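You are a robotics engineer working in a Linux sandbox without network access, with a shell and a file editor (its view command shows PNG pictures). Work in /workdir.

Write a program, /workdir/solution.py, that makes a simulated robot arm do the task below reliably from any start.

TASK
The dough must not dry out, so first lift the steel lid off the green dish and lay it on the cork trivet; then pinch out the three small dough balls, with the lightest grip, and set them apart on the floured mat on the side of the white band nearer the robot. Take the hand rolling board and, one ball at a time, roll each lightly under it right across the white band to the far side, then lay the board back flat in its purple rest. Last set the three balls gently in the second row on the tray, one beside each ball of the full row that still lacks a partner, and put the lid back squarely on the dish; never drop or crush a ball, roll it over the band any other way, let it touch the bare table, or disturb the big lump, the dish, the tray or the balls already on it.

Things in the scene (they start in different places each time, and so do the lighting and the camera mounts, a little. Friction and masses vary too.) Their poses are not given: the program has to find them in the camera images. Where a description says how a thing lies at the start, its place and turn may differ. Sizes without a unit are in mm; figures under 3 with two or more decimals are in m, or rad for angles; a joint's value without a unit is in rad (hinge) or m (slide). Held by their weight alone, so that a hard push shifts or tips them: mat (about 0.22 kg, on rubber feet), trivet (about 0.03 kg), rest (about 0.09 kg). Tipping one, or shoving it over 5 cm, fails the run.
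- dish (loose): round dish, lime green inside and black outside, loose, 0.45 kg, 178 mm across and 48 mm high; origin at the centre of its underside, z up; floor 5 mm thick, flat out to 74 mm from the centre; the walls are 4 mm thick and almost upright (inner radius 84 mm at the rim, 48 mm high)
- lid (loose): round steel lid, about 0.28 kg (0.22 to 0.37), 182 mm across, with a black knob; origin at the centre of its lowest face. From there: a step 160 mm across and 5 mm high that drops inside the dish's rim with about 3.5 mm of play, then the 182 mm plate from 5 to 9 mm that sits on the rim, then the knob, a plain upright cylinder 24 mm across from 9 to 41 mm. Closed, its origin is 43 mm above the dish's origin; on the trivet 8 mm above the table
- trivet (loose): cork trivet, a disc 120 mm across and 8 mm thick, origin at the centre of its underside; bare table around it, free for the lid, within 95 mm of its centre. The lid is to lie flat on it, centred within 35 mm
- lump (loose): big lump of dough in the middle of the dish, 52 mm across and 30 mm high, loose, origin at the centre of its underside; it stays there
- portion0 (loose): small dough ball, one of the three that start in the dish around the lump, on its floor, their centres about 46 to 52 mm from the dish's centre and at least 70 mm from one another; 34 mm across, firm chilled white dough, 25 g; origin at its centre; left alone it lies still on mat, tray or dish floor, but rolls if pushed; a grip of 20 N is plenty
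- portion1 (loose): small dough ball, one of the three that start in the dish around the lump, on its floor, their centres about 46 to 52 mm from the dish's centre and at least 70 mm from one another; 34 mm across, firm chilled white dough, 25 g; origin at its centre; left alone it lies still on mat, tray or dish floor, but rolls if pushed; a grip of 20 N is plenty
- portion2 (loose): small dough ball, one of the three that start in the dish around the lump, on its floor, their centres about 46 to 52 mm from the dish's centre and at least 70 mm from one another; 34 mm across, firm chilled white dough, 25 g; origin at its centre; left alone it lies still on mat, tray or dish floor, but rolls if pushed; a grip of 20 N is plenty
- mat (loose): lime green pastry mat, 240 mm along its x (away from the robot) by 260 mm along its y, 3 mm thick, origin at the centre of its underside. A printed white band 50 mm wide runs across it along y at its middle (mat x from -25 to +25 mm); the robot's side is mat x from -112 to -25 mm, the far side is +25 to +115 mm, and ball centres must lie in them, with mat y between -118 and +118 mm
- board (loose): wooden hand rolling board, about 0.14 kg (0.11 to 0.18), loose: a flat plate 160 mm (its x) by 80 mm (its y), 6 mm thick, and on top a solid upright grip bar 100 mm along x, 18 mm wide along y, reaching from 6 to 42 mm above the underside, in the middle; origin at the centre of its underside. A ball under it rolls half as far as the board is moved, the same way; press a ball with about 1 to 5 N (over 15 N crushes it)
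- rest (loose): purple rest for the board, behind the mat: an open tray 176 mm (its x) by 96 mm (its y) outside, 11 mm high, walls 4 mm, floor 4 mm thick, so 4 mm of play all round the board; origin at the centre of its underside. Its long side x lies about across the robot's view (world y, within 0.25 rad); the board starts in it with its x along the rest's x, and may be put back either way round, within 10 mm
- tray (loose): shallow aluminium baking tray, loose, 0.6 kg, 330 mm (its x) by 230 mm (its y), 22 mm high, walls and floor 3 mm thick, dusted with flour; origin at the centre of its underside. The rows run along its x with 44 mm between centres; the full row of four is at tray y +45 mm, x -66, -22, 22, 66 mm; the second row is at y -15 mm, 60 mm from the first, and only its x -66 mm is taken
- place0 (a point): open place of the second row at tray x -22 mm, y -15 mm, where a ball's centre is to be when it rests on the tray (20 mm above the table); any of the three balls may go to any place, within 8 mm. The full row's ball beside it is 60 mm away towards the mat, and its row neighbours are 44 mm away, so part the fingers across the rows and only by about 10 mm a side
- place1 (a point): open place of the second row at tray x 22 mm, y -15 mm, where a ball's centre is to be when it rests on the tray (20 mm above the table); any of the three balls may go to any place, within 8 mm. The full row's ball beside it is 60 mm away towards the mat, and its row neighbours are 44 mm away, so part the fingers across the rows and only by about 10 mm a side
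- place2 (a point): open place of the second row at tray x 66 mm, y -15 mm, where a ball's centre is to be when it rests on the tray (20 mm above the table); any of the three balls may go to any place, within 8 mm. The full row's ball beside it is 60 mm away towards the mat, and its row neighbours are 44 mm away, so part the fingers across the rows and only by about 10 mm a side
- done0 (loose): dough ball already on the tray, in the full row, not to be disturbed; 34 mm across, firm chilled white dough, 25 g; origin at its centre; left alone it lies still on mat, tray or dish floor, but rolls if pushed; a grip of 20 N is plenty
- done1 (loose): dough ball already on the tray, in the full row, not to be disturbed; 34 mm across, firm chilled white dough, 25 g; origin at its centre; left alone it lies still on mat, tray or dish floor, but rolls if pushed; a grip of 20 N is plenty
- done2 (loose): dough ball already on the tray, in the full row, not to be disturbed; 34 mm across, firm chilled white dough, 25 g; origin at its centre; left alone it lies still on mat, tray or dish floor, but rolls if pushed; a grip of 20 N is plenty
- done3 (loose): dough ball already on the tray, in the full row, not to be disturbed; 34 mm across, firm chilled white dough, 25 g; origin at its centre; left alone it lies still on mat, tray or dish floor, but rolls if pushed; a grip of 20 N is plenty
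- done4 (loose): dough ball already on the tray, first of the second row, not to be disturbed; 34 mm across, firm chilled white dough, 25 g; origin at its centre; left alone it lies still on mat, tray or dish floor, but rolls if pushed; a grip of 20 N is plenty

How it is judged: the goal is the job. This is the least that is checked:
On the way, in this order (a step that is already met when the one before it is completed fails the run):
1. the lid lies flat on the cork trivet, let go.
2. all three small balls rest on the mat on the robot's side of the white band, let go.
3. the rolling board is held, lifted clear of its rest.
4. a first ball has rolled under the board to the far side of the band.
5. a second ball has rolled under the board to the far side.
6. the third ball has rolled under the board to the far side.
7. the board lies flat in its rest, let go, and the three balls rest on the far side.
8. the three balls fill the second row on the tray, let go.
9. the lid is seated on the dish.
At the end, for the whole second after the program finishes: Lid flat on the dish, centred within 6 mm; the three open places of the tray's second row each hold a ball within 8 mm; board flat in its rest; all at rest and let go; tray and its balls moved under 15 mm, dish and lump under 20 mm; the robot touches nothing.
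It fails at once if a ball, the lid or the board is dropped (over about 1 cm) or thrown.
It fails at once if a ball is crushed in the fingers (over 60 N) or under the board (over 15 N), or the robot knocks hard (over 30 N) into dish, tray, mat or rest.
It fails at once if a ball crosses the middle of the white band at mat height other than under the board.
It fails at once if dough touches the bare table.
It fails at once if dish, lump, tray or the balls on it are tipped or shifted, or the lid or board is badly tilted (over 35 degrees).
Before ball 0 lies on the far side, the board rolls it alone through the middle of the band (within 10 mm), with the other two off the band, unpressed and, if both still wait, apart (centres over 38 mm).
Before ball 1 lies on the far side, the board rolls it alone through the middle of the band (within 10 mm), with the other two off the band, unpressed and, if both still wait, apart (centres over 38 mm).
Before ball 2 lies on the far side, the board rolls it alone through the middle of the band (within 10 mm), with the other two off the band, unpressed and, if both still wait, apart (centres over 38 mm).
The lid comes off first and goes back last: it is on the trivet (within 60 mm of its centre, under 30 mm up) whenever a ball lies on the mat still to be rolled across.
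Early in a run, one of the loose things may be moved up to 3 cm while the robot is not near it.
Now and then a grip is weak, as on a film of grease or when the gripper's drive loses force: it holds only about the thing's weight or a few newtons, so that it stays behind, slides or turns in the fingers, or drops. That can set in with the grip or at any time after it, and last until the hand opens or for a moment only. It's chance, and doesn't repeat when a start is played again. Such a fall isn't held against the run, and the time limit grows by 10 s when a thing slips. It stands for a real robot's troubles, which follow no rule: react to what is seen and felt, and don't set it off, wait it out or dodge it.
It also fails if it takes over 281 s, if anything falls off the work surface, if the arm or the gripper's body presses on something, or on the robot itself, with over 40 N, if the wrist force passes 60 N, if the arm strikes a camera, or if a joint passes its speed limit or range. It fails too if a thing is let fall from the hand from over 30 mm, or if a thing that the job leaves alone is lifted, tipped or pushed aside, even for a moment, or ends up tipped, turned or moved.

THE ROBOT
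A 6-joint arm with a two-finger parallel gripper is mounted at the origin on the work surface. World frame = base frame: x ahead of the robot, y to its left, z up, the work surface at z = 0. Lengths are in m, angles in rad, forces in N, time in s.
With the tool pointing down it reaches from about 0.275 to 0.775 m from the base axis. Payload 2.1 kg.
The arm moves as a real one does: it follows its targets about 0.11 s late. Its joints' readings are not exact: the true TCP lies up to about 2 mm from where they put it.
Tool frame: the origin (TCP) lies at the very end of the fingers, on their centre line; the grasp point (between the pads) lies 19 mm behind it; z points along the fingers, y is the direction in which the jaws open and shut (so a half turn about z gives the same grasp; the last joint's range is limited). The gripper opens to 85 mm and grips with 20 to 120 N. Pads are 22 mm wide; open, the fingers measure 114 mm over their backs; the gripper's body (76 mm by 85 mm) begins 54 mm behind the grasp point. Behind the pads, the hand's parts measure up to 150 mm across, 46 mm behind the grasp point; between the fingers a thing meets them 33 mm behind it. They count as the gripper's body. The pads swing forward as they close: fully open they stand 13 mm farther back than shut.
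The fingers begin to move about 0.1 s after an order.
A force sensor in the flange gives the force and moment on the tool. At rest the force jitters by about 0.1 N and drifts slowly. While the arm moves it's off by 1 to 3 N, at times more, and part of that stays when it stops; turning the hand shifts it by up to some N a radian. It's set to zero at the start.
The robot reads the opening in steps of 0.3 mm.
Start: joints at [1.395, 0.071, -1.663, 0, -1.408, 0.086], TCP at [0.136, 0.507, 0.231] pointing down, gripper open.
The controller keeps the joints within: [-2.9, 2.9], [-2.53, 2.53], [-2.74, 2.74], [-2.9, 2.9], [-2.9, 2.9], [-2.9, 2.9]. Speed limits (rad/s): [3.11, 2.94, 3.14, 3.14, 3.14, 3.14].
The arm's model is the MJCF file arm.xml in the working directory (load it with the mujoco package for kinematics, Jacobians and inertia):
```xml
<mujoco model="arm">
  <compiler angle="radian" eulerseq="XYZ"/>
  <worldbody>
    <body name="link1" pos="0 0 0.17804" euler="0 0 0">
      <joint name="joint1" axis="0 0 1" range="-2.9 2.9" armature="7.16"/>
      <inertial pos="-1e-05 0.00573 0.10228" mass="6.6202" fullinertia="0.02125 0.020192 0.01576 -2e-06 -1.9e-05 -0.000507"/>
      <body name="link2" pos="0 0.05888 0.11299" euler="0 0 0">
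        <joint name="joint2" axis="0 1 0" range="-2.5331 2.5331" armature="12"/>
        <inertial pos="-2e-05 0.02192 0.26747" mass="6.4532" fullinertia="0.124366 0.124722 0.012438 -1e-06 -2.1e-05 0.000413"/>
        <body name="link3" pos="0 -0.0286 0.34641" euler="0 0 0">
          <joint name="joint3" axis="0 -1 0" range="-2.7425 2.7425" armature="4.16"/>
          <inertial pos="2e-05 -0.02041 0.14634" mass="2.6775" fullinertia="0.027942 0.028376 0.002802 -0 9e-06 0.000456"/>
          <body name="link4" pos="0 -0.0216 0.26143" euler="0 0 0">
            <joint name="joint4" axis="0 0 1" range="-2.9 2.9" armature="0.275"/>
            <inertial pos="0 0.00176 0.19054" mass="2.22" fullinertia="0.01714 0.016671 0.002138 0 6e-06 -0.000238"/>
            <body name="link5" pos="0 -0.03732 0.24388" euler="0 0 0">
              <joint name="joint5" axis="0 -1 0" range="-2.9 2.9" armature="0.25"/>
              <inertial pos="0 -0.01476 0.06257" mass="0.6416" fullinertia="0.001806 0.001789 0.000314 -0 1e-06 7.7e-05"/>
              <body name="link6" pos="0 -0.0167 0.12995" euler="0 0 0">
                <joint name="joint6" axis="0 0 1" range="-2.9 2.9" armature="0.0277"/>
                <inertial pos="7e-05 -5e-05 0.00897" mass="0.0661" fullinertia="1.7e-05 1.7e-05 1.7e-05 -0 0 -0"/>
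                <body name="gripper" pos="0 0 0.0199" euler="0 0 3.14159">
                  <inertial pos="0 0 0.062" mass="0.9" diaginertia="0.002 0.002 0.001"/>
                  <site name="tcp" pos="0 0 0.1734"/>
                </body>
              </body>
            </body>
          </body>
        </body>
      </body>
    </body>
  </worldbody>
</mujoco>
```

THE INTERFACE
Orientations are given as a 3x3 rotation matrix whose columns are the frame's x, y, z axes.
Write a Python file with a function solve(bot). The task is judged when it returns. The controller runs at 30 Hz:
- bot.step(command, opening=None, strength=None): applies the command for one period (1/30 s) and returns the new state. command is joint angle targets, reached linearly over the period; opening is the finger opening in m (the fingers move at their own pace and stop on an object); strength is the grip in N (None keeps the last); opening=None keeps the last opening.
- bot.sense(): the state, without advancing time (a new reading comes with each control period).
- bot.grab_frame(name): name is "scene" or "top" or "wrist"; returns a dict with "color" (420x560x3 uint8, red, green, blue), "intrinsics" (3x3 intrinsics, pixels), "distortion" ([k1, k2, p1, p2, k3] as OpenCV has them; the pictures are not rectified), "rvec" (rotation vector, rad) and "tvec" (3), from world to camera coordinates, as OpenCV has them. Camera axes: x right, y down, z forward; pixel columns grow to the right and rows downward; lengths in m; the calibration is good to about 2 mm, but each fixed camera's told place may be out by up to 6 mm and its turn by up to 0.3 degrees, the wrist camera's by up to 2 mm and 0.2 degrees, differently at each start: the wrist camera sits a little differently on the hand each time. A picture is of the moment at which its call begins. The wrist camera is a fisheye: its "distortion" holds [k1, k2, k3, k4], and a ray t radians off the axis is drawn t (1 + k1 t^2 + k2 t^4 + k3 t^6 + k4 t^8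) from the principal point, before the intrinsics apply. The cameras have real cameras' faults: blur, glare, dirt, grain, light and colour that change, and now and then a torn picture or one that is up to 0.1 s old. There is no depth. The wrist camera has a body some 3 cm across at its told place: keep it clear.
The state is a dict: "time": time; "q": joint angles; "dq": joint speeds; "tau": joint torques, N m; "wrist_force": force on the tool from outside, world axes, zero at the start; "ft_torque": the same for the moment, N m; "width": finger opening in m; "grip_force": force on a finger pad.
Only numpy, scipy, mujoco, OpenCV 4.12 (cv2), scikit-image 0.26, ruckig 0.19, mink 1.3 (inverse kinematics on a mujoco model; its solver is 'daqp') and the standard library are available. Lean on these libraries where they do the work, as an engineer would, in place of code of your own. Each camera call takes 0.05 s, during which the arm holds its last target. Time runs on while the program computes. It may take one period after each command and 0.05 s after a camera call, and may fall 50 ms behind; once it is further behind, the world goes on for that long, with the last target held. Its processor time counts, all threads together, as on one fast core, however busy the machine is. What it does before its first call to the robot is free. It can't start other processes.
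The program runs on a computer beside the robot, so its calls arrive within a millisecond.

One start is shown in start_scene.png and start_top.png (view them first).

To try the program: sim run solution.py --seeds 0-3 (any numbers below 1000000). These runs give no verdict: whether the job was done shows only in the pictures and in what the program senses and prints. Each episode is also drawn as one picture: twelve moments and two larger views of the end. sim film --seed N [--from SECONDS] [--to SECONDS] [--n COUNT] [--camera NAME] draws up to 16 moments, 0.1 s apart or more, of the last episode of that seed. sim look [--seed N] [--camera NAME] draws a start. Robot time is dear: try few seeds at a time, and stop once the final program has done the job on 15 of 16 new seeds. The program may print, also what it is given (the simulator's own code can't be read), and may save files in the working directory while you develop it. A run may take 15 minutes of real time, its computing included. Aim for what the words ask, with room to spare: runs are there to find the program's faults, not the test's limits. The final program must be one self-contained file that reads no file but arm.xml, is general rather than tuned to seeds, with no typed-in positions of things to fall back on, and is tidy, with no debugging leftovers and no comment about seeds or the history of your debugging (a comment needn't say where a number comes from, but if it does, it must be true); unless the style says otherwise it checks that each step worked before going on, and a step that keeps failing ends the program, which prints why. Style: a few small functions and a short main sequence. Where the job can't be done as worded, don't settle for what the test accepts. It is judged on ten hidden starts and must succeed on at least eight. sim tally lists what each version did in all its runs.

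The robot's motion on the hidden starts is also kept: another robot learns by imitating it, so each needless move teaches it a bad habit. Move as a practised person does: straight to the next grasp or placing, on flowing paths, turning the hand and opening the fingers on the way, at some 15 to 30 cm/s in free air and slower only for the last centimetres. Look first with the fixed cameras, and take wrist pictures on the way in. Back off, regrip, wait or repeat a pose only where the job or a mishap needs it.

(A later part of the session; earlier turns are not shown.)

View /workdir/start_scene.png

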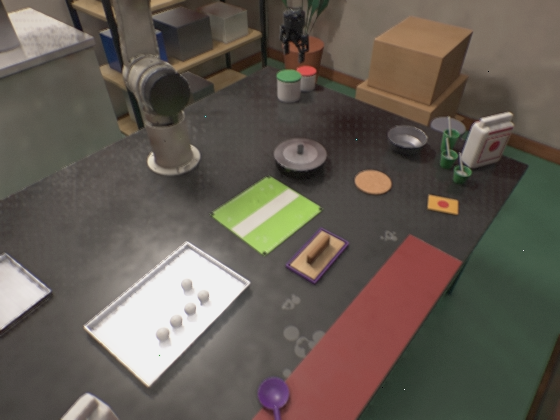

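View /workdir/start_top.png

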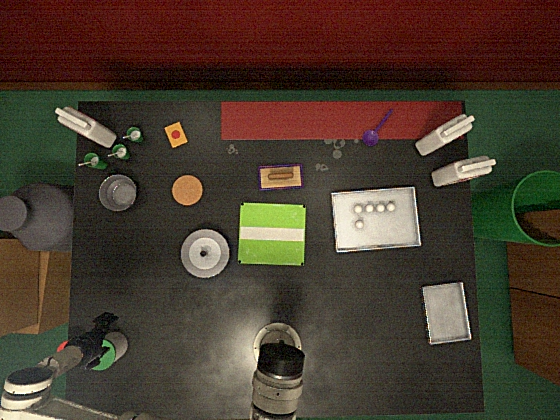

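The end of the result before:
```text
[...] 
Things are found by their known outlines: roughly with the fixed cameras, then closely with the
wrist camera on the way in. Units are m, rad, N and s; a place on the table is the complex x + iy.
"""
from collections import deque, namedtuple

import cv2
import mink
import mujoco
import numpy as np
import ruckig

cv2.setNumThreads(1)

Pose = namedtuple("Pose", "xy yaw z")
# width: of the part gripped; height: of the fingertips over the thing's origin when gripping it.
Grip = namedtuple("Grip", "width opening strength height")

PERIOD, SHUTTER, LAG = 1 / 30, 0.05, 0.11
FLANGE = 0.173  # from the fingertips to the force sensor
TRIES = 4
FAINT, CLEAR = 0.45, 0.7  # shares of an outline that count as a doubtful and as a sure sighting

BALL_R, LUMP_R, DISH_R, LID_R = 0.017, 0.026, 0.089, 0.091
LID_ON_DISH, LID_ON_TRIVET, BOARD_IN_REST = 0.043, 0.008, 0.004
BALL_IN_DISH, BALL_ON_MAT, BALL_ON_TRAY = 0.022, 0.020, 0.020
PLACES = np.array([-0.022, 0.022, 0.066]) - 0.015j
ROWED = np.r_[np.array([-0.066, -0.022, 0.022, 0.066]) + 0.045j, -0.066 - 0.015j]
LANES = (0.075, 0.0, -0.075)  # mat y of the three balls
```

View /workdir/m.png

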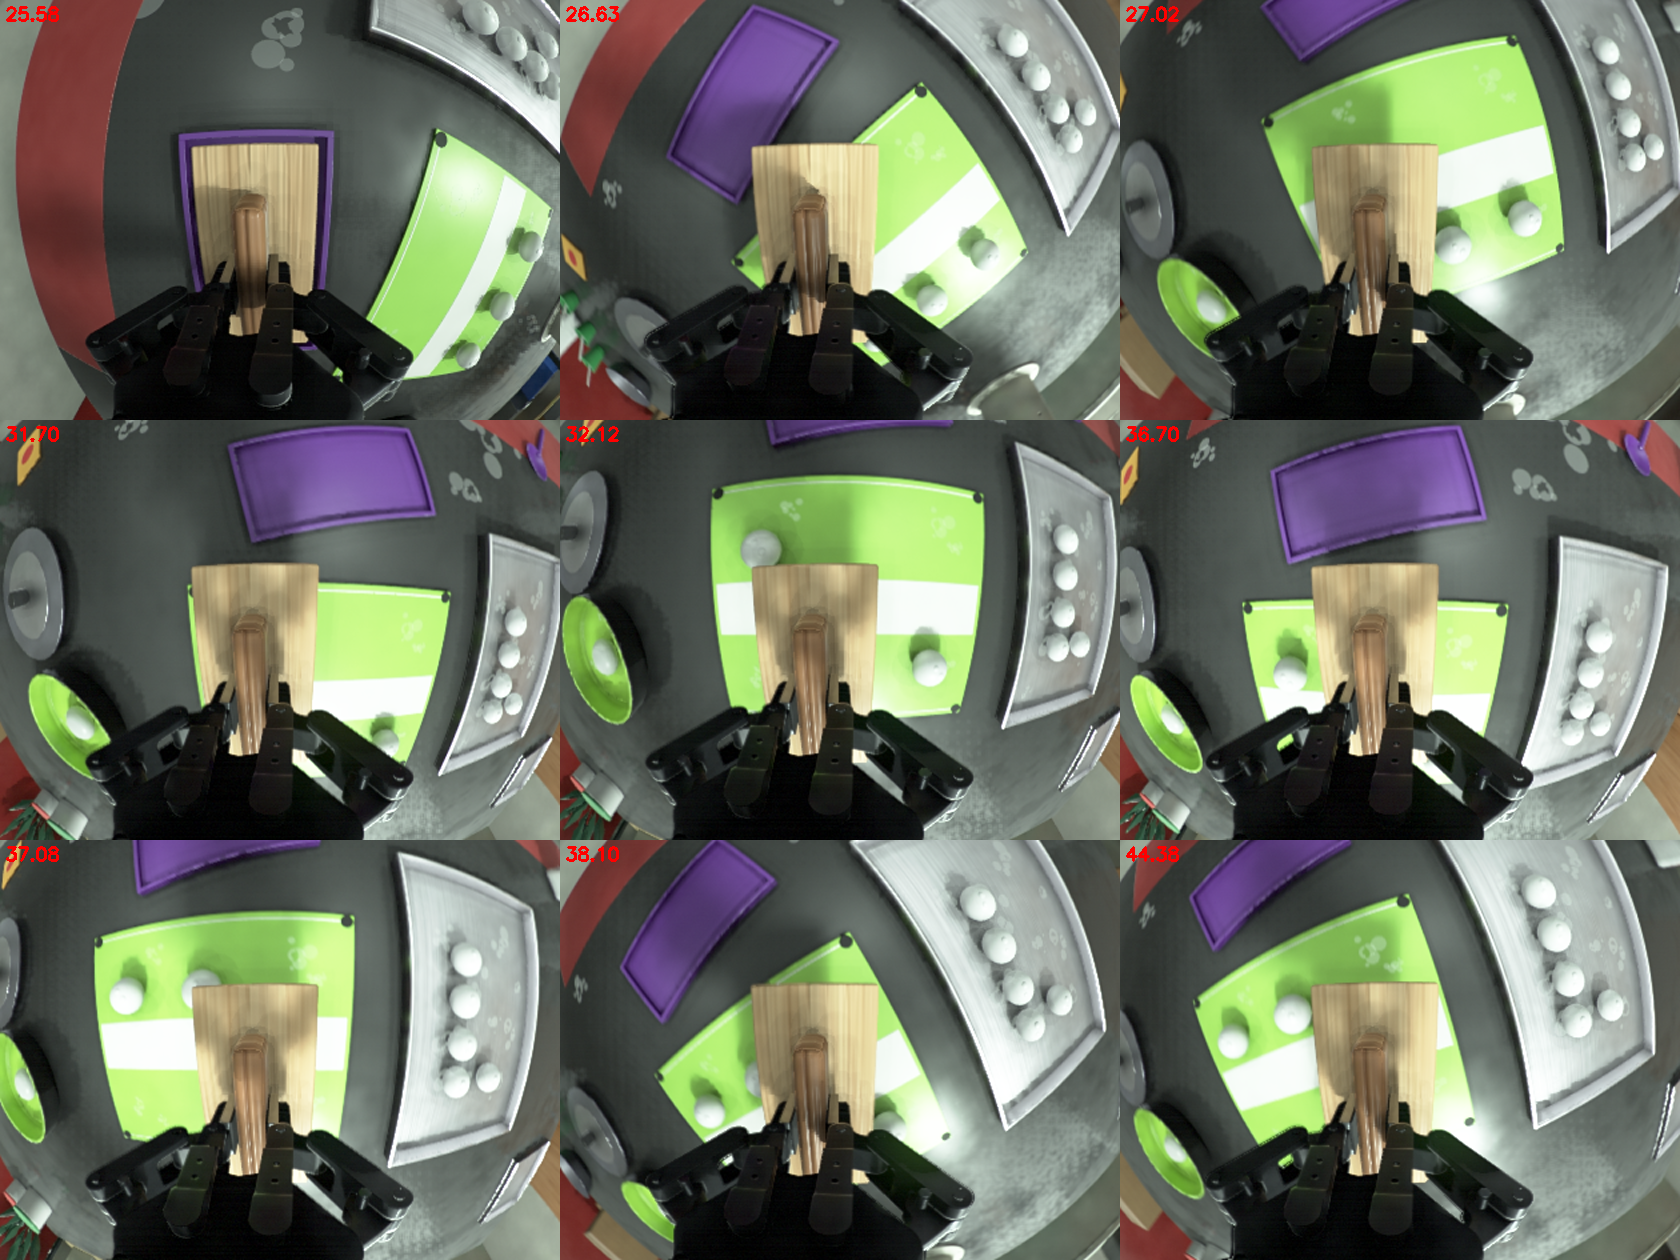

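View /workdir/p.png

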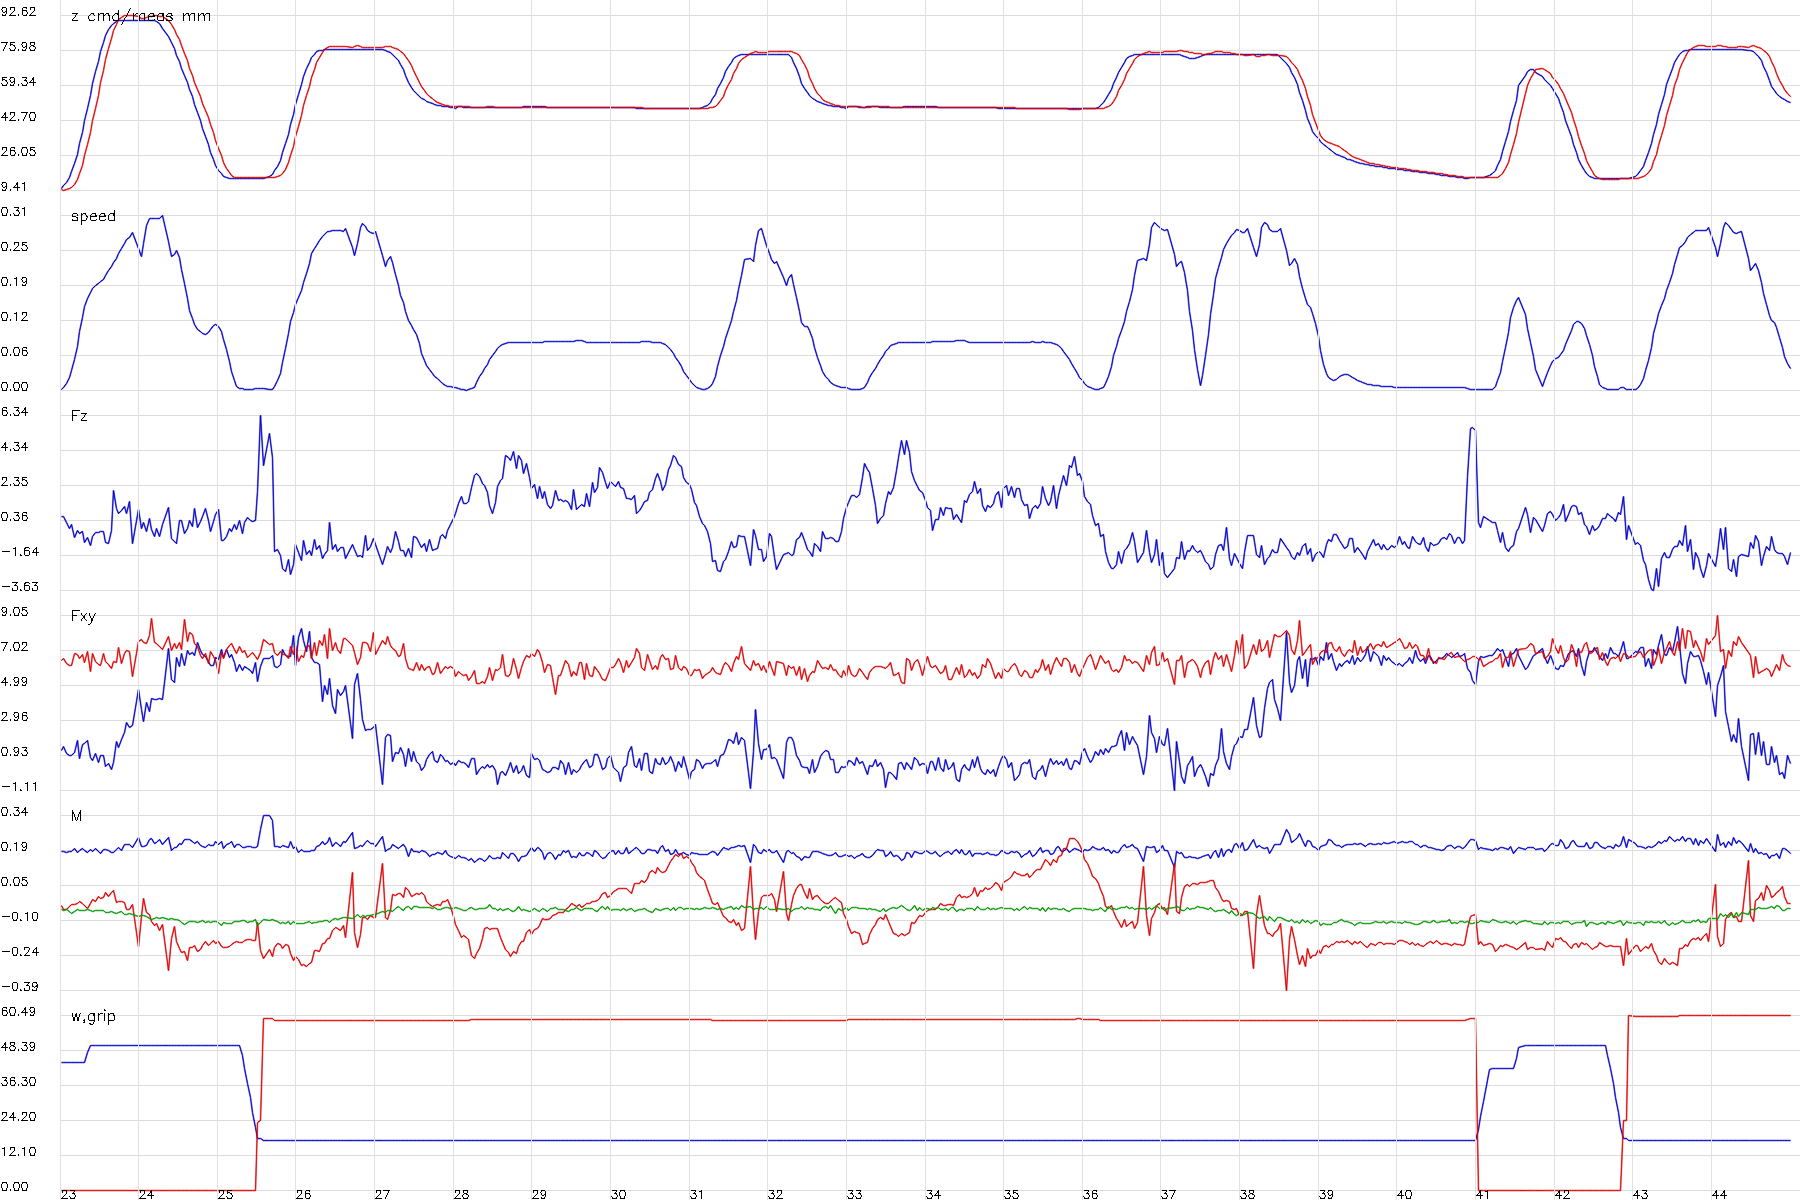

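```bash
cd /workdir; rm data/t82199.pkl; cat > dev/t10.py <<'E'
from lib import *
R={}
for r in sys.argv[1:]:
    V,st=load(r)
    for name,w,z,shapes in(('board',.0172,-.011,{'brown':BOARD,'rust':[box(.16,.08,.006,np.float32([1,-.6,-.4]))],'rust2':[box(.16,.08,.006,np.float32([1,-.75,-.25]))]}),('lid',.023,-.014,{'lid':LID})):
        for (a,_),(b,_) in holds(st,w):
            for k,sh in shapes.items():
                th=Thing('x',sh,None); o=[]
                for t,n,v in V:
                    if n!='wrist' or not a<t<b: continue
                    g=Pose(v.hand.xy,v.hand.yaw,v.hand.z+z); p,q=th.spot(v,g,.012,True); d=seen_from(v.hand,p.xy)*1e3
                    o.append((d.real,d.imag,(p.z-g.z)*1e3,(p.yaw-g.yaw)*1e3,q))
                o=np.array(o); print(r,k,len(o),'med',np.median(o,0).round(1),'maxdev',abs(o-np.median(o,0)).max(0).round(1),'qmin',o[:,4].min().round(2))
E
OMP_NUM_THREADS=1 python dev/t10.py 1 2 3 4 8 9 10 11; for s in 2 3; do awk '$1>23 && $1<48' data/r$s.txt | grep -E "ball|CONF"; done
```

```text
1 brown 13 med [ 0.2  1.4 -3.2 -1.   1. ] maxdev [0.4 0.3 0.6 7.2 0.3] qmin 0.75
1 rust 13 med [ 0.3  1.4 -3.1 -0.7  1. ] maxdev [0.2 0.3 0.5 3.4 0. ] qmin 1.0
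1 rust2 13 med [ 0.2  1.4 -3.2 -1.   1. ] maxdev [0.2 0.4 0.7 3.5 0.1] qmin 0.91
1 lid 3 med [-0.4  1.7 -0.3  0.   1. ] maxdev [0.  0.1 0.5 0.  0. ] qmin 0.95
2 brown 9 med [-0.1 -0.2 -4.   5.7  1. ] maxdev [0.4 0.2 1.3 1.9 0. ] qmin 0.98
2 rust 9 med [-0.  -0.3 -3.7  5.9  1. ] maxdev [0.5 0.4 1.  5.7 0. ] qmin 1.0
2 rust2 9 med [-0.  -0.3 -3.6  5.9  1. ] maxdev [0.5 0.4 0.8 6.7 0. ] qmin 1.0
2 lid 3 med [-0.3 -0.2 -1.4  0.   1. ] maxdev [0.3 0.2 0.1 0.  0.1] qmin 0.89
2 lid 2 med [-2.1  0.2 -2.   0.   1. ] maxdev [0. 0. 0. 0. 0.] qmin 0.98
3 brown 9 med [ 0.5  0.1 -2.7  4.4  1. ] maxdev [0.4 0.2 0.8 4.  0.1] qmin 0.93
3 rust 9 med [ 0.5  0.  -2.6  6.8  1. ] maxdev [0.4 0.3 0.6 3.3 0. ] qmin 1.0
3 rust2 9 med [ 0.6 -0.  -2.6  6.7  1. ] maxdev [6.5 0.3 0.8 5.2 0. ] qmin 1.0
3 lid 3 med [-0.2  0.1 -0.5  0.   0.9] maxdev [0.1 0.1 0.2 0.  0.1] qmin 0.91
3 lid 2 med [-2.5  0.4 -0.9  0.   1. ] maxdev [0.1 0.  0.  0.  0. ] qmin 0.98
4 brown 9 med [-1.5  0.1 -5.  -1.6  0.9] maxdev [ 0.7  2.5 16.9  5.5  0.2] qmin 0.66
4 rust 9 med [-1.4  0.  -5.5 -0.1  1. ] maxdev [0.2 0.3 0.6 5.7 0. ] qmin 0.97
4 rust2 9 med [-1.4  0.1 -5.4 -0.1  1. ] maxdev [ 7.9  2.3 15.4  6.1  0.1] qmin 0.94
4 brown 5 med [-0.4 -0.2 -4.2 -0.7  0.9] maxdev [0.9 0.4 1.2 3.2 0.1] qmin 0.82
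4 rust 5 med [-0.4 -0.  -4.4 -1.   1. ] maxdev [7.6 0.5 0.8 5.2 0.2] qmin 0.77
4 rust2 5 med [-0.4  0.2 -4.4 -0.8  1. ] maxdev [7.5 8.1 3.5 5.6 0.3] qmin 0.72
4 lid 3 med [-1.   0.3 -2.9  0.   0.9] maxdev [0.1 0.4 0.9 0.  0.1] qmin 0.85
4 lid 2 med [-1.3  0.4 -3.1  0.   1. ] maxdev [0.1 0.  0.  0.  0. ] qmin 0.98
8 brown 9 med [ 0.4  0.6 -2.8  4.9  0.9] maxdev [0.6 3.1 1.5 3.6 0.1] qmin 0.85
8 rust 9 med [ 0.5  0.5 -2.6  5.3  1. ] maxdev [0.2 0.3 0.8 3.5 0. ] qmin 1.0
8 rust2 9 med [ 0.5  0.6 -2.6  5.2  1. ] maxdev [0.1 0.4 1.6 3.7 0.1] qmin 0.94
8 lid 3 med [ 0.4  0.9 -0.5  0.   1. ] maxdev [0.1 0.1 0.2 0.  0. ] qmin 0.93
8 lid 2 med [-2.   0.8 -1.1  0.   1. ] maxdev [0.  0.1 0.1 0.  0. ] qmin 0.98
9 brown 6 med [-1.5 -0.8 -3.3 -1.5  0.9] maxdev [0.6 0.2 0.5 6.1 0.1] qmin 0.87
9 rust 6 med [-1.4 -0.8 -3.4  0.1  1. ] maxdev [0.4 0.1 0.4 2.3 0. ] qmin 0.99
9 rust2 6 med [-1.4 -0.8 -3.4  0.4  1. ] maxdev [0.3 0.1 0.3 1.4 0. ] qmin 0.99
9 brown 7 med [-0.3 -0.7 -3.  -0.3  1. ] maxdev [0.7 0.2 0.2 7.4 0.1] qmin 0.86
9 rust 7 med [-0.3 -0.8 -3.   1.1  1. ] maxdev [0.2 0.2 0.3 2.4 0. ] qmin 1.0
9 rust2 7 med [-0.4 -0.8 -2.9  1.4  1. ] maxdev [0.2 0.1 0.3 1.9 0. ] qmin 1.0
9 lid 3 med [-0.9 -0.4 -0.5  0.   1. ] maxdev [0.2 0.2 0.  0.  0.1] qmin 0.94
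9 lid 4 med [-2.5 -0.4 -1.3  0.   1. ] maxdev [0.2 0.1 0.1 0.  0. ] qmin 0.98
10 brown 8 med [-0.9  1.4 -4.5 -3.2  1. ] maxdev [0.7 0.2 1.3 4.6 0.1] qmin 0.92
10 rust 8 med [-0.8  1.3 -4.6 -2.1  1. ] maxdev [0.3 0.2 1.5 2.  0. ] qmin 0.97
10 rust2 8 med [-0.8  1.3 -4.6 -1.9  1. ] maxdev [0.3 0.2 1.8 2.8 0. ] qmin 0.97
10 lid 3 med [-1.3  1.8 -1.9  0.   1. ] maxdev [0.2 0.1 0.1 0.  0. ] qmin 0.95
10 lid 2 med [-1.2  1.5 -2.4  0.   0.9] maxdev [0.2 0.1 0.4 0.  0. ] qmin 0.86
11 brown 9 med [ 0.9 -0.6 -3.3  2.4  0.9] maxdev [0.4 7.  5.9 5.7 0.3] qmin 0.62
11 rust 9 med [ 0.9 -0.7 -3.7  3.4  1. ] maxdev [ 0.2  0.3  1.1 11.2  0.1] qmin 0.94
11 rust2 9 med [ 0.9 -0.6 -3.7  2.5  1. ] maxdev [ 6.2  0.5  2.1 10.7  0. ] qmin 0.95
11 lid 3 med [-0.5 -0.4 -1.3  0.   1. ] maxdev [0.1 0.1 0.4 0.  0.1] qmin 0.88
11 lid 2 med [-1.7 -0.2 -1.   0.   0.9] maxdev [0.  0.1 0.3 0.  0. ] qmin 0.87
   23.94 TOUCH ball gap 0.4 offset 0.0+0.0j 11.0
   24.14 spot ball    426.1 -156.5 yaw -0.156 off  0.6 dz  -0.0 q 0.69 d 0.08 hyaw 2.46  
   24.14 CONFIRM ball 0.6
   32.77 spot ball    508.9 -162.2 yaw -0.156 off 20.5 dz  -0.0 q 0.08 d 0.12 hyaw -0.07  NONE
   33.16 spot ball    524.7 -162.8 yaw -0.156 off  4.7 dz  -0.0 q 0.70 d 0.03 hyaw -0.07  
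   37.81 spot ball    565.5  -94.5 yaw -0.000 off 31.9 dz   0.0 q 0.07 d 0.07 hyaw -0.07  NONE
   38.23 spot ball    529.5  -90.3 yaw -0.000 off  4.4 dz  -0.0 q 0.83 d 0.03 hyaw -0.07  
   43.38 spot ball    539.0  -13.6 yaw -0.000 off  2.2 dz   0.0 q 0.49 d 0.16 hyaw 0.64  
   43.76 spot ball    540.7  -14.8 yaw -0.000 off  2.1 dz  -0.0 q 0.65 d 0.16 hyaw 1.20  
   45.44 CONFIRM board 0.1
   46.39 spot ball    528.7 -161.9 yaw -0.156 off  4.1 dz  -0.0 q 0.66 d 0.17 hyaw 1.23  
   46.81 spot ball    527.9 -162.7 yaw -0.156 off  1.1 dz  -0.0 q 0.74 d 0.13 hyaw 0.62  
   47.96 GRASP ball w 32.4 yaw 0.21
   31.39 spot ball    503.0  -90.9 yaw  0.000 off 27.6 dz  -0.0 q 0.14 d 0.13 hyaw -0.08  NONE
   31.77 spot ball    528.0  -89.3 yaw  0.000 off  2.6 dz   0.0 q 0.75 d 0.03 hyaw -0.08  
   36.42 spot ball    505.4  -18.4 yaw  0.000 off 30.3 dz   0.0 q 0.11 d 0.13 hyaw -0.08  NONE
   36.84 spot ball    533.3  -16.1 yaw  0.000 off  2.4 dz   0.0 q 0.84 d 0.03 hyaw -0.08  
   41.96 spot ball    540.4   62.6 yaw  0.000 off  3.0 dz   0.0 q 0.75 d 0.18 hyaw 0.63  
   42.34 spot ball    540.5   62.1 yaw  0.000 off  0.5 dz   0.0 q 0.66 d 0.19 hyaw 1.20  
   44.02 CONFIRM board 0.2
   44.71 spot ball    530.1  -87.0 yaw  0.000 off  3.1 dz   0.0 q 0.65 d 0.23 hyaw 1.56  
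   45.09 spot ball    532.2  -94.5 yaw  0.000 off  7.8 dz   0.0 q 0.38 d 0.16 hyaw 1.12  NONE
   45.31 spot ball    530.0  -88.6 yaw  0.000 off  1.6 dz   0.0 q 0.83 d 0.11 hyaw 0.87  
   46.36 GRASP ball w 32.4 yaw 0.73
```

```bash
cd /workdir; python - <<'E'
import sys; sys.path.insert(0,'dev'); from ed import Ed
e=Ed()
e.rep('PRESS = 3.0','PRESS = 2.5')
e.rep('GREY, LIME, BROWN = np.float32([[1 / 3, 1 / 3, 1 / 3], [0, 1, -1], [1, 0, -1]])','GREY, LIME, BROWN, WHITE = np.float32([[1 / 3, 1 / 3, 1 / 3], [0, 1, -1], [1, -0.6, -0.4], [0, -0.5, 1]])')
e.rep('''BALL_ON_GREY = [sphere(0, 0, GREY, False)]
BALL_ON_GREEN = [sphere(0, 0, -LIME)]''','''BALL = [sphere(0, 0, WHITE)]
BALL_ON_WHITE = [sphere(0, 0, GREY, False)]''')
e.between('        fits = []\n','    def look(','''        best = refine(self.shape, view, guess, 0.003, free_z)
        for level in (0.0, -0.012, 0.012) if free_z else (0.0,):
            if best[1] < 0.85:
                pose, _ = search(self.shape, [view], guess, reach, 0.1, cell, [level])
                best = max(best, refine(self.shape, view, pose, 2 * cell, free_z), key=lambda fit: fit[1])
        return best

''')
e.rep('self.things, self.balls = [], []','self.things, self.balls, self.false_balls = [], [], []')
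e.rep('search(BALL_ON_GREEN, views, centre','search(BALL, views, centre'); e.rep('Thing("ball", BALL_ON_GREEN, pose','Thing("ball", BALL, pose')
e.between('    def unchecked(self)','    def find_again(','''    def unchecked(self):
        return [ball for ball in self.balls if not ball.seen]

    def find_ball_again(self, ball, views):
        def allowed(xy):
            known = self.dough_around(ball) + self.false_balls + [(self.lid.pose.xy, KNOB.width)]
            return np.all([abs(xy) > 0.27, abs(xy) < 0.78] + [abs(xy - at) > radius + 0.012 for at, radius in known], 0)

        def on_white(xy):
            return inside(seen_from(self.tray.pose, xy), 0.165, 0.115) | inside(seen_from(self.mat.pose, xy), 0.025, 0.13)

        guess = ball.pose._replace(z=BALL_ON_MAT)
        found = [search(BALL, views, guess, 0.4, 0, 0.003, allowed=allowed),
                 search(BALL_ON_WHITE, views, guess, 0.4, 0, 0.003, allowed=lambda xy: allowed(xy) & on_white(xy))]
        ball.pose = max(found, key=lambda each: each[1])[0]
        ball.shape = BALL_ON_WHITE if on_white(ball.pose.xy) else BALL
        raised = on_white(ball.pose.xy) or inside(self.on_mat(ball), 0.12, 0.13)
        ball.put(ball.pose._replace(z=BALL_IN_DISH if self.in_dish(ball) else BALL_ON_MAT if raised else BALL_R))

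''')
e.rep('return abs(xy.real) < half_length and abs(xy.imag) < half_width','return (abs(xy.real) < half_length) & (abs(xy.imag) < half_width)')
e.rep('''        self.held = self.offset = None  # the thing in the fingers, and its pose relative to the hand''','''        self.held = self.offset = None  # the thing in the fingers, and its pose relative to the hand
        self.glimpse = None  # that pose in the last picture, if it differed''')
e.rep('''def inside(xy''','''def relative(frame, pose):
    return Pose(seen_from(frame, pose.xy), pose.yaw - frame.yaw, pose.z - frame.z)


def inside(xy''')
e.between('def grasp(arm','def carry(','''def descend(arm, thing, z):
    """Bring the open fingers down around the thing, feeling the way if it has had a mishap."""
    down, tare = arm.push(z=z - arm.goal.z, speed=0.04 if arm.wary else 0.28), np.mean(arm.forces)
    while arm.clock < down.end - 0.05:
        arm.tick()
        if arm.forces[-1] - tare > 5:
            arm.stop()
            arm.end[2] = arm.tcp()[2, 3] + 0.002
            raise Mishap(f"the fingers met something on the way down to the {thing.name}", thing)


def close(arm, thing):
    arm.opening, arm.strength = 0.0, PINCH.strength
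    widths, deadline = deque([1.0, 0.0], maxlen=2), arm.clock + 1.5
    while arm.clock < deadline and (np.ptp(widths) > 0.0005 or widths[-1] > thing.grip.width + 0.004):
        arm.tick()
        widths.append(arm.state["width"])
    if abs(arm.state["width"] - thing.grip.width) > 0.004:
        raise Mishap(f"the fingers missed the {thing.name}", thing)
    offset = relative(arm.goal, thing.pose)
    arm.held, arm.offset, arm.strength = thing, offset._replace(xy=complex(offset.xy.real)), thing.grip.strength


def grasp(arm, thing, aim, hover, clear, top, also=()):
    """Fly in, grip the thing and start up with it. Things in `also` are looked at on the way."""
    def watch(view):
        return [each.look(view) for each in (*also, thing)][-1]

    arm.until(arm.clear_at)
    arm.opening = thing.grip.opening + 0.015 * thing.astray
    approach(arm, aim, max(hover, 0.1 * thing.astray), watch, thing)
    descend(arm, thing, max(thing.pose.z, 0) + thing.grip.height + 0.004 * thing.astray)
    close(arm, thing)
    arm.rise(clear, top)
    if thing.grip is not PINCH:
        view = arm.snap()
        for each in also:
            each.look(view)
        pose, share = thing.spot(view, arm.load(view.hand), 0.008, thing.astray)
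        if share > CLEAR:
            arm.offset = relative(view.hand, pose)


def check_hold(arm, view):
    """Mark the lid or board astray if two pictures in a row show that it has slid or tilted in the hand."""
    def differ(a, b):
        return abs(a.xy - b.xy) > 0.003 or abs(a.z - b.z) > 0.008

    pose, share = arm.held.spot(view, arm.load(view.hand), 0.012, free_z=True)
    before, arm.glimpse = arm.glimpse, relative(view.hand, pose)
    if share < CLEAR or not differ(arm.glimpse, arm.offset):
        arm.glimpse = None
    elif before and not differ(arm.glimpse, before):
        arm.offset, arm.held.astray = arm.glimpse, True


''')
e.rep('''        if arm.held.grip is not PINCH:
            check_hold(arm, view)
        for thing in also:
            thing.look(view)
        return subject is None or subject.look(view)

    approach(arm, aim_hand, hover - arm.offset.z, watch, subject)''','''        if arm.held.grip is not PINCH:
            check_hold(arm, view)
        for thing in also:
            thing.look(view)
        return (subject is None or subject.look(view)) and not arm.glimpse

    approach(arm, aim_hand, hover - arm.offset.z, watch, subject)''')
e.rep('''        arm.offset, arm.held.astray = arm.glimpse, True''','''        arm.offset, arm.glimpse, arm.held.astray = arm.glimpse, None, True''')
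e.rep('''    raise Mishap(f"the wrist camera does not show the {subject.name}", subject)''','''    raise Mishap(f"the wrist camera does not show the {(subject or arm.held).name} clearly", subject)''')
e.rep('''    arm.held, arm.offset, arm.strength = thing, offset._replace(xy=complex(offset.xy.real)), thing.grip.strength''','''    arm.held, arm.offset, arm.glimpse = thing, offset._replace(xy=complex(offset.xy.real)), None
    arm.strength = thing.grip.strength''')
e.rep('''        self.clock = self.clear_at = 0.0
''','''        self.clock = self.clear_at = 0.0
        self.wary = False  # set while recovering from a mishap
''')
e.rep('''        view = arm.snap()
        check_hold(arm, view)
        rim.seen = False''','''        for view in (arm.snap(), arm.snap()):
            check_hold(arm, view)
        rim.seen = False''')
e.between('def confirm(','def require(','''def confirm(arm, view, thing):
    """Check that the thing lies where it was left; if this picture fails, ask all the cameras again."""
    pose, share = thing.spot(view, thing.pose, 0.012)
    if share > FAINT:
        thing.put(pose)
    elif all(thing.spot(arm.snap(camera), thing.pose, 0.018)[1] < FAINT for camera in ("scene", "top", "wrist")):
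        raise Mishap(f"the {thing.name} is not where it was left", thing)
    thing.seen = True


''')
e.between('def pinch(','# ---------------------------------------------------------------- the job','''def pinch(arm, table, ball, yaw):
    """Grasp a ball, turned no further from `yaw` than the fingers need to clear what is around it."""
    def aim():
        nonlocal yaw
        xy, dish = ball.pose.xy, table.dish.pose.xy
        if table.in_dish(ball):
            xy = dish + turn(np.angle(xy - dish)) * min(abs(xy - dish), 0.056)
        corners = xy + turn(yaw + swings)[:, None] * fingers
        room = [abs(corners - other) - radius for other, radius in table.dough_around(ball)]
        room.append(0.083 - abs(corners - dish) if table.in_dish(ball) else abs(corners - dish) - DISH_R)
        ease = np.minimum(np.min(room, (0, 2)), 0.012) - 0.002 * abs(swings)
        yaw = nearest_yaw(yaw + swings[ease.argmax()], yaw, xy)
        return xy, yaw

    swings = np.linspace(-np.pi / 2, np.pi / 2, 61)
    fingers = np.add.outer([-0.012, 0, 0.012], [-0.040j, -0.026j, 0.026j, 0.040j]).ravel()
    others = [other for other in table.balls if other is not ball and table.in_dish(other)]
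    heights = (0.064, 0.058, 0.080) if abs(ball.pose.xy - table.dish.pose.xy) < 0.13 else (0.052, 0.035, 0.070)
    grasp(arm, ball, aim, *heights, also=[table.dish, *others])


def lift_lid(arm, table, also):
    lid = table.lid
    yaw = np.clip(arm.goal.yaw, *yaw_range(lid.pose.xy, table.dish.pose.xy, table.trivet.pose.xy))
    grasp(arm, lid, lambda: (lid.pose.xy, yaw), lid.pose.z + 0.058, 0.068, 0.092, also)


''')
e.rep('''            dish.put(lid.pose._replace(z=0))
        trivet.look(arm.snap())
''','''            dish.put(lid.pose._replace(z=0))
''')
e.rep('''    view = release(arm, LID_ON_TRIVET, 0.055, 0.095)
    confirm(arm, view, lid)''','''    confirm(arm, release(arm, LID_ON_TRIVET, 0.055, 0.095), lid)''')
e.rep('ball.shape = BALL_ON_GREEN\n','ball.shape = BALL\n'); e.rep('ball.shape = BALL_ON_GREY\n','ball.shape = BALL_ON_WHITE\n')
e.between('    carry(arm, aim, 0.056, also=table.unchecked())','def roll_balls','''    carry(arm, aim, 0.056, also=table.unchecked())
    if not board.astray:
        gap, tare = touch_down(arm, BALL_ON_MAT + BALL_R, firm=4)
        board.astray = abs(gap) > 0.003
    if not board.astray:
        start, level, stroke = ball.pose, arm.goal.z, arm.push(2 * way(), speed=0.085)
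        while arm.clock < stroke.end:
            arm.end[2] = max(arm.end[2] + 0.0006 * (arm.forces[-1] - tare - PRESS) * PERIOD, level - 0.004)
            ball.put(start._replace(xy=start.xy + complex(*(stroke.delta - stroke.left(arm.clock))[:2]) / 2))
            arm.tick()
        board.astray = arm.goal.z < level - 0.003
    arm.rise(0.054, 0.074)


''')
e.rep('''        grasp(arm, board, lambda: (board.pose.xy, nearest_yaw(board.pose.yaw, heading, board.pose.xy)), 0.060, [rest])
        arm.rise(0.028, 0.076)
        rest.look(arm.snap())
''','''        grasp(arm, board, lambda: (board.pose.xy, nearest_yaw(board.pose.yaw, heading, board.pose.xy)),
              0.060, 0.028, 0.076, [rest])
''')
e.rep('''        for ball in table.unchecked():
            confirm(arm, view, ball)
    require(not''','''    for ball in table.unchecked():
        inspect(arm, table, ball)
    require(not''')
e.rep('''def lift_lid(''','''def inspect(arm, table, ball):
    """Go and look at a ball from above, to be sure of it."""
    def aim():
        return ball.pose.xy - 0.04 * turn(yaw), yaw

    yaw = np.clip(arm.goal.yaw, *yaw_range(ball.pose.xy))
    try:
        approach(arm, aim, 0.1, ball.look, ball)
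    except Mishap:
        table.false_balls.append((ball.pose.xy, 0.01))
        raise


def lift_lid(''')
e.between('def attempt(','def solve','''def recover(arm, table, lost):
    """Stop, rise clear and find the thing that was lost."""
    arm.stop(ticks=5)
    if not arm.held:
        arm.opening = PINCH.opening
    arm.rise(0.10, 0.11)
    if lost:
        arm.until(arm.clock + 0.8)
        table.find_again(lost, [arm.snap(camera) for camera in ("top", "scene", "wrist")])
    if lost in table.balls and not arm.held:
        inspect(arm, table, lost)


def attempt(step, arm, table, *args):
    """Do a step, trying it again after a mishap."""
    mishap = None
    for _ in range(TRIES):
        try:
            arm.wary = bool(mishap and mishap.lost)
            if mishap and (mishap.lost or arm.held):
                recover(arm, table, mishap.lost)
            return step(arm, table, *args)
        except Mishap as new:
            mishap = new
            print(f"{step.__name__}: {mishap}")
    raise Mishap(f"{step.__name__} failed {TRIES} times, last because {mishap}")


''')
e.rep('TRIES = 4','TRIES = 5')
e.save()
t=Ed('dev/rec_tail.py')
t.rep("""        _pk.dump((r.log, r.st), open(f'data/t{tag}.pkl', 'wb')); open""","""        _pk.dump(([(n, s, dict(f, color=cv2.imencode('.png', f['color'])[1])) for n, s, f in r.log[:125]], r.st), open(f'data/t{tag}.pkl', 'wb')); open""")
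t.rep("        s.last = s.bot.step(q, o, f); s.st","""        for k, delay, span, extra in INJECT:
            if len(_grasps) > k and 0 <= s.last['time'] - _grasps[k][0] - delay < span: o = _grasps[k][1] + extra
        s.last = s.bot.step(q, o, f); s.st""")
t.rep("_lines = []","_lines = []; _grasps = []; INJECT = []")
t.rep("g0(arm, thing, *a, **k); print","g0(arm, thing, *a, **k); _grasps.append((_now[0], arm.state['width'])); print")
t.save()
l=Ed('dev/lib.py'); l.rep("    s,f=min(","    for n,s,f in log:\n        if f['color'].ndim<3: f['color']=cv2.imdecode(f['color'],1)\n    s,f=min("); l.save()
l=Ed('dev/showt.py'); l.rep("T=np.array(","for n,s,f in log:\n    if f['color'].ndim<3: f['color']=cv2.imdecode(f['color'],1)\nT=np.array("); l.save()
E
cat > dev/run.sh <<'E'
#!/bin/bash
cd /workdir; cat solution.py dev/rec_tail.py > dev/rec.py; [ -n "$2" ] && echo "INJECT = $2" >> dev/rec.py
sim run dev/rec.py --seeds $1 > o.txt 2>&1
awk '/^seed [0-9]+:/{s=$2; gsub(":","",s)} /^ *TAG/{print "mv data/t"$NF".pkl data/r"s".pkl; mv data/t"$NF".txt data/r"s".txt"}' o.txt | sh
grep -v -E "TAG|printed:" o.txt
E
sed -i 's/View(f,False,None)/View(f)/' dev/t5.py; python dev/t5.py | head -3; sed -i 's/for t in T.things\[1:2\]/for t in T.things[3:]/' dev/t5.py; python dev/t5.py;  python dev/t9.py 1 2 3 4 8 9 10 11; dev/run.sh 4-7
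```

```text
0 tray 469-362j -1.36 [[0.3, 0.02], [0.39, 0.06]] 0.69
1 tray 490-352j -0.10 [[0.35, 0.06], [0.56, 0.2]] 0.6
2 tray 459-404j 0.21 [[0.87, 0.11], [0.67, 0.06]] 0.57
0 board 700-20j 1.40 trivet 590+385j 0.00 [[0.3, 0.02], [0.39, 0.06]] 0.66
1 board 700+35j 1.57 trivet 615+365j 0.00 [[0.35, 0.06], [0.56, 0.2]] 0.64
2 board 690-145j 1.74 trivet 585+355j 0.00 [[0.87, 0.11], [0.67, 0.06]] 0.6
3 board 730-45j 1.57 trivet 640+310j 0.00 [[0.65, 0.26], [0.43, 0.13]] 0.55
4 board 685-25j 1.74 trivet 595+350j 0.00 [[0.29, 0.07], [0.28, 0.11]] 0.58
5 board 680-65j 1.57 trivet 600+385j 0.00 [[0.56, 0.08], [0.46, 0.14]] 0.6
6 board 710-5j 1.57 trivet 615+340j 0.00 [[0.37, 0.06], [0.41, 0.06]] 0.59
7 board 715-35j 1.32 trivet 645+285j 0.00 [[0.41, 0.16], [0.44, 0.1]] 0.56
8 board 695+100j 1.40 trivet 585+380j 0.00 [[0.44, 0.08], [0.46, 0.19]] 0.66
9 board 630+0j 1.57 trivet 585+415j 0.00 [[0.01, 0.01], [0.39, 0.17]] 0.62
10 board 700-80j 1.74 trivet 605+385j 0.00 [[0.24, 0.03], [0.45, 0.12]] 0.6
11 board 700-90j 1.74 trivet 600+295j 0.00 [[0.2, 0.06], [0.64, 0.07]] 0.61
12 board 680-60j 1.74 trivet 575+430j 0.00 [[0.38, 0.16], [0.32, 0.08]] 0.59
13 board 690-25j 1.65 trivet 640+320j 0.00 [[0.51, 0.1], [0.38, 0.15]] 0.64
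14 board 715+0j 1.82 trivet 600+395j 0.00 [[0.47, 0.07], [0.74, 0.05]] 0.61
15 board 690-95j 1.32 trivet 575+415j 0.00 [[0.19, 0.03], [0.56, 0.07]] 0.6
1 [[10, 11, 6], [10, 11, 6], [14, 10, 4], [10, 9, 11]]
2 [[6, 6, 5], [6, 9, 3], [14, 6, 14], [6, 7, 5]]
3 [[1, 5, 1], [3, 1, 3], [2, 5, 5], [5, 1, 54]]
4 [[12, 8, 7], [4, 9, 8], [15, 15, 14], [4, 5, 6]]
8 [[8, 4, 6], [3, 8, 8], [14, 4, 8], [3, 4, 4]]
9 [[1, 6, 4], [6, 3, 4], [13, 9, 11], [10, 8, 5]]
10 [[4, 0, 6], [5, 4, 4], [4, 6, 12], [3, 2, 3]]
11 [[8, 10, 10], [8, 7, 11], [13, 11, 13], [9, 8, 10]]
seed 4: ran (78.66 s, 0.82 s of it while the program computed)
  peaks (forces smoothed over 0.04 s; joint_speed as a share of its limit): {'wrist_N': 8.01, 'joint_speed': 0.63}
    roll_balls: a ball has yet to cross the band [t=31.4]
    Done.
seed 5: ran (72.08 s, 0.75 s of it while the program computed)
  peaks (forces smoothed over 0.04 s; joint_speed as a share of its limit): {'wrist_N': 11.3, 'joint_speed': 0.65}
    Done.
seed 6: ran (75.63 s, 0.8 s of it while the program computed)
  peaks (forces smoothed over 0.04 s; joint_speed as a share of its limit): {'wrist_N': 6.66, 'joint_speed': 0.64}
    ball_to_tray: the ball slipped out of the fingers [t=53.1]
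    Done.
seed 7: ran (106.33 s, 1.07 s of it while the program computed)
  peaks (forces smoothed over 0.04 s; joint_speed as a share of its limit): {'wrist_N': 5.79, 'joint_speed': 0.66}
    roll_balls: the board touched nothing when lowered [t=29.6]
    roll_balls: the board will not go into the rest [t=52.2]
    roll_balls: the board will not go into the rest [t=60.3]
    roll_balls: a ball has yet to cross the band [t=66.7]
    Done.
seed 4 drawn, picture: /workdir/pics/film_30_4.png
seed 5 drawn, picture: /workdir/pics/film_30_5.png
seed 6 drawn, picture: /workdir/pics/film_30_6.png
seed 7 drawn, picture: /workdir/pics/film_30_7.png
4 run
```

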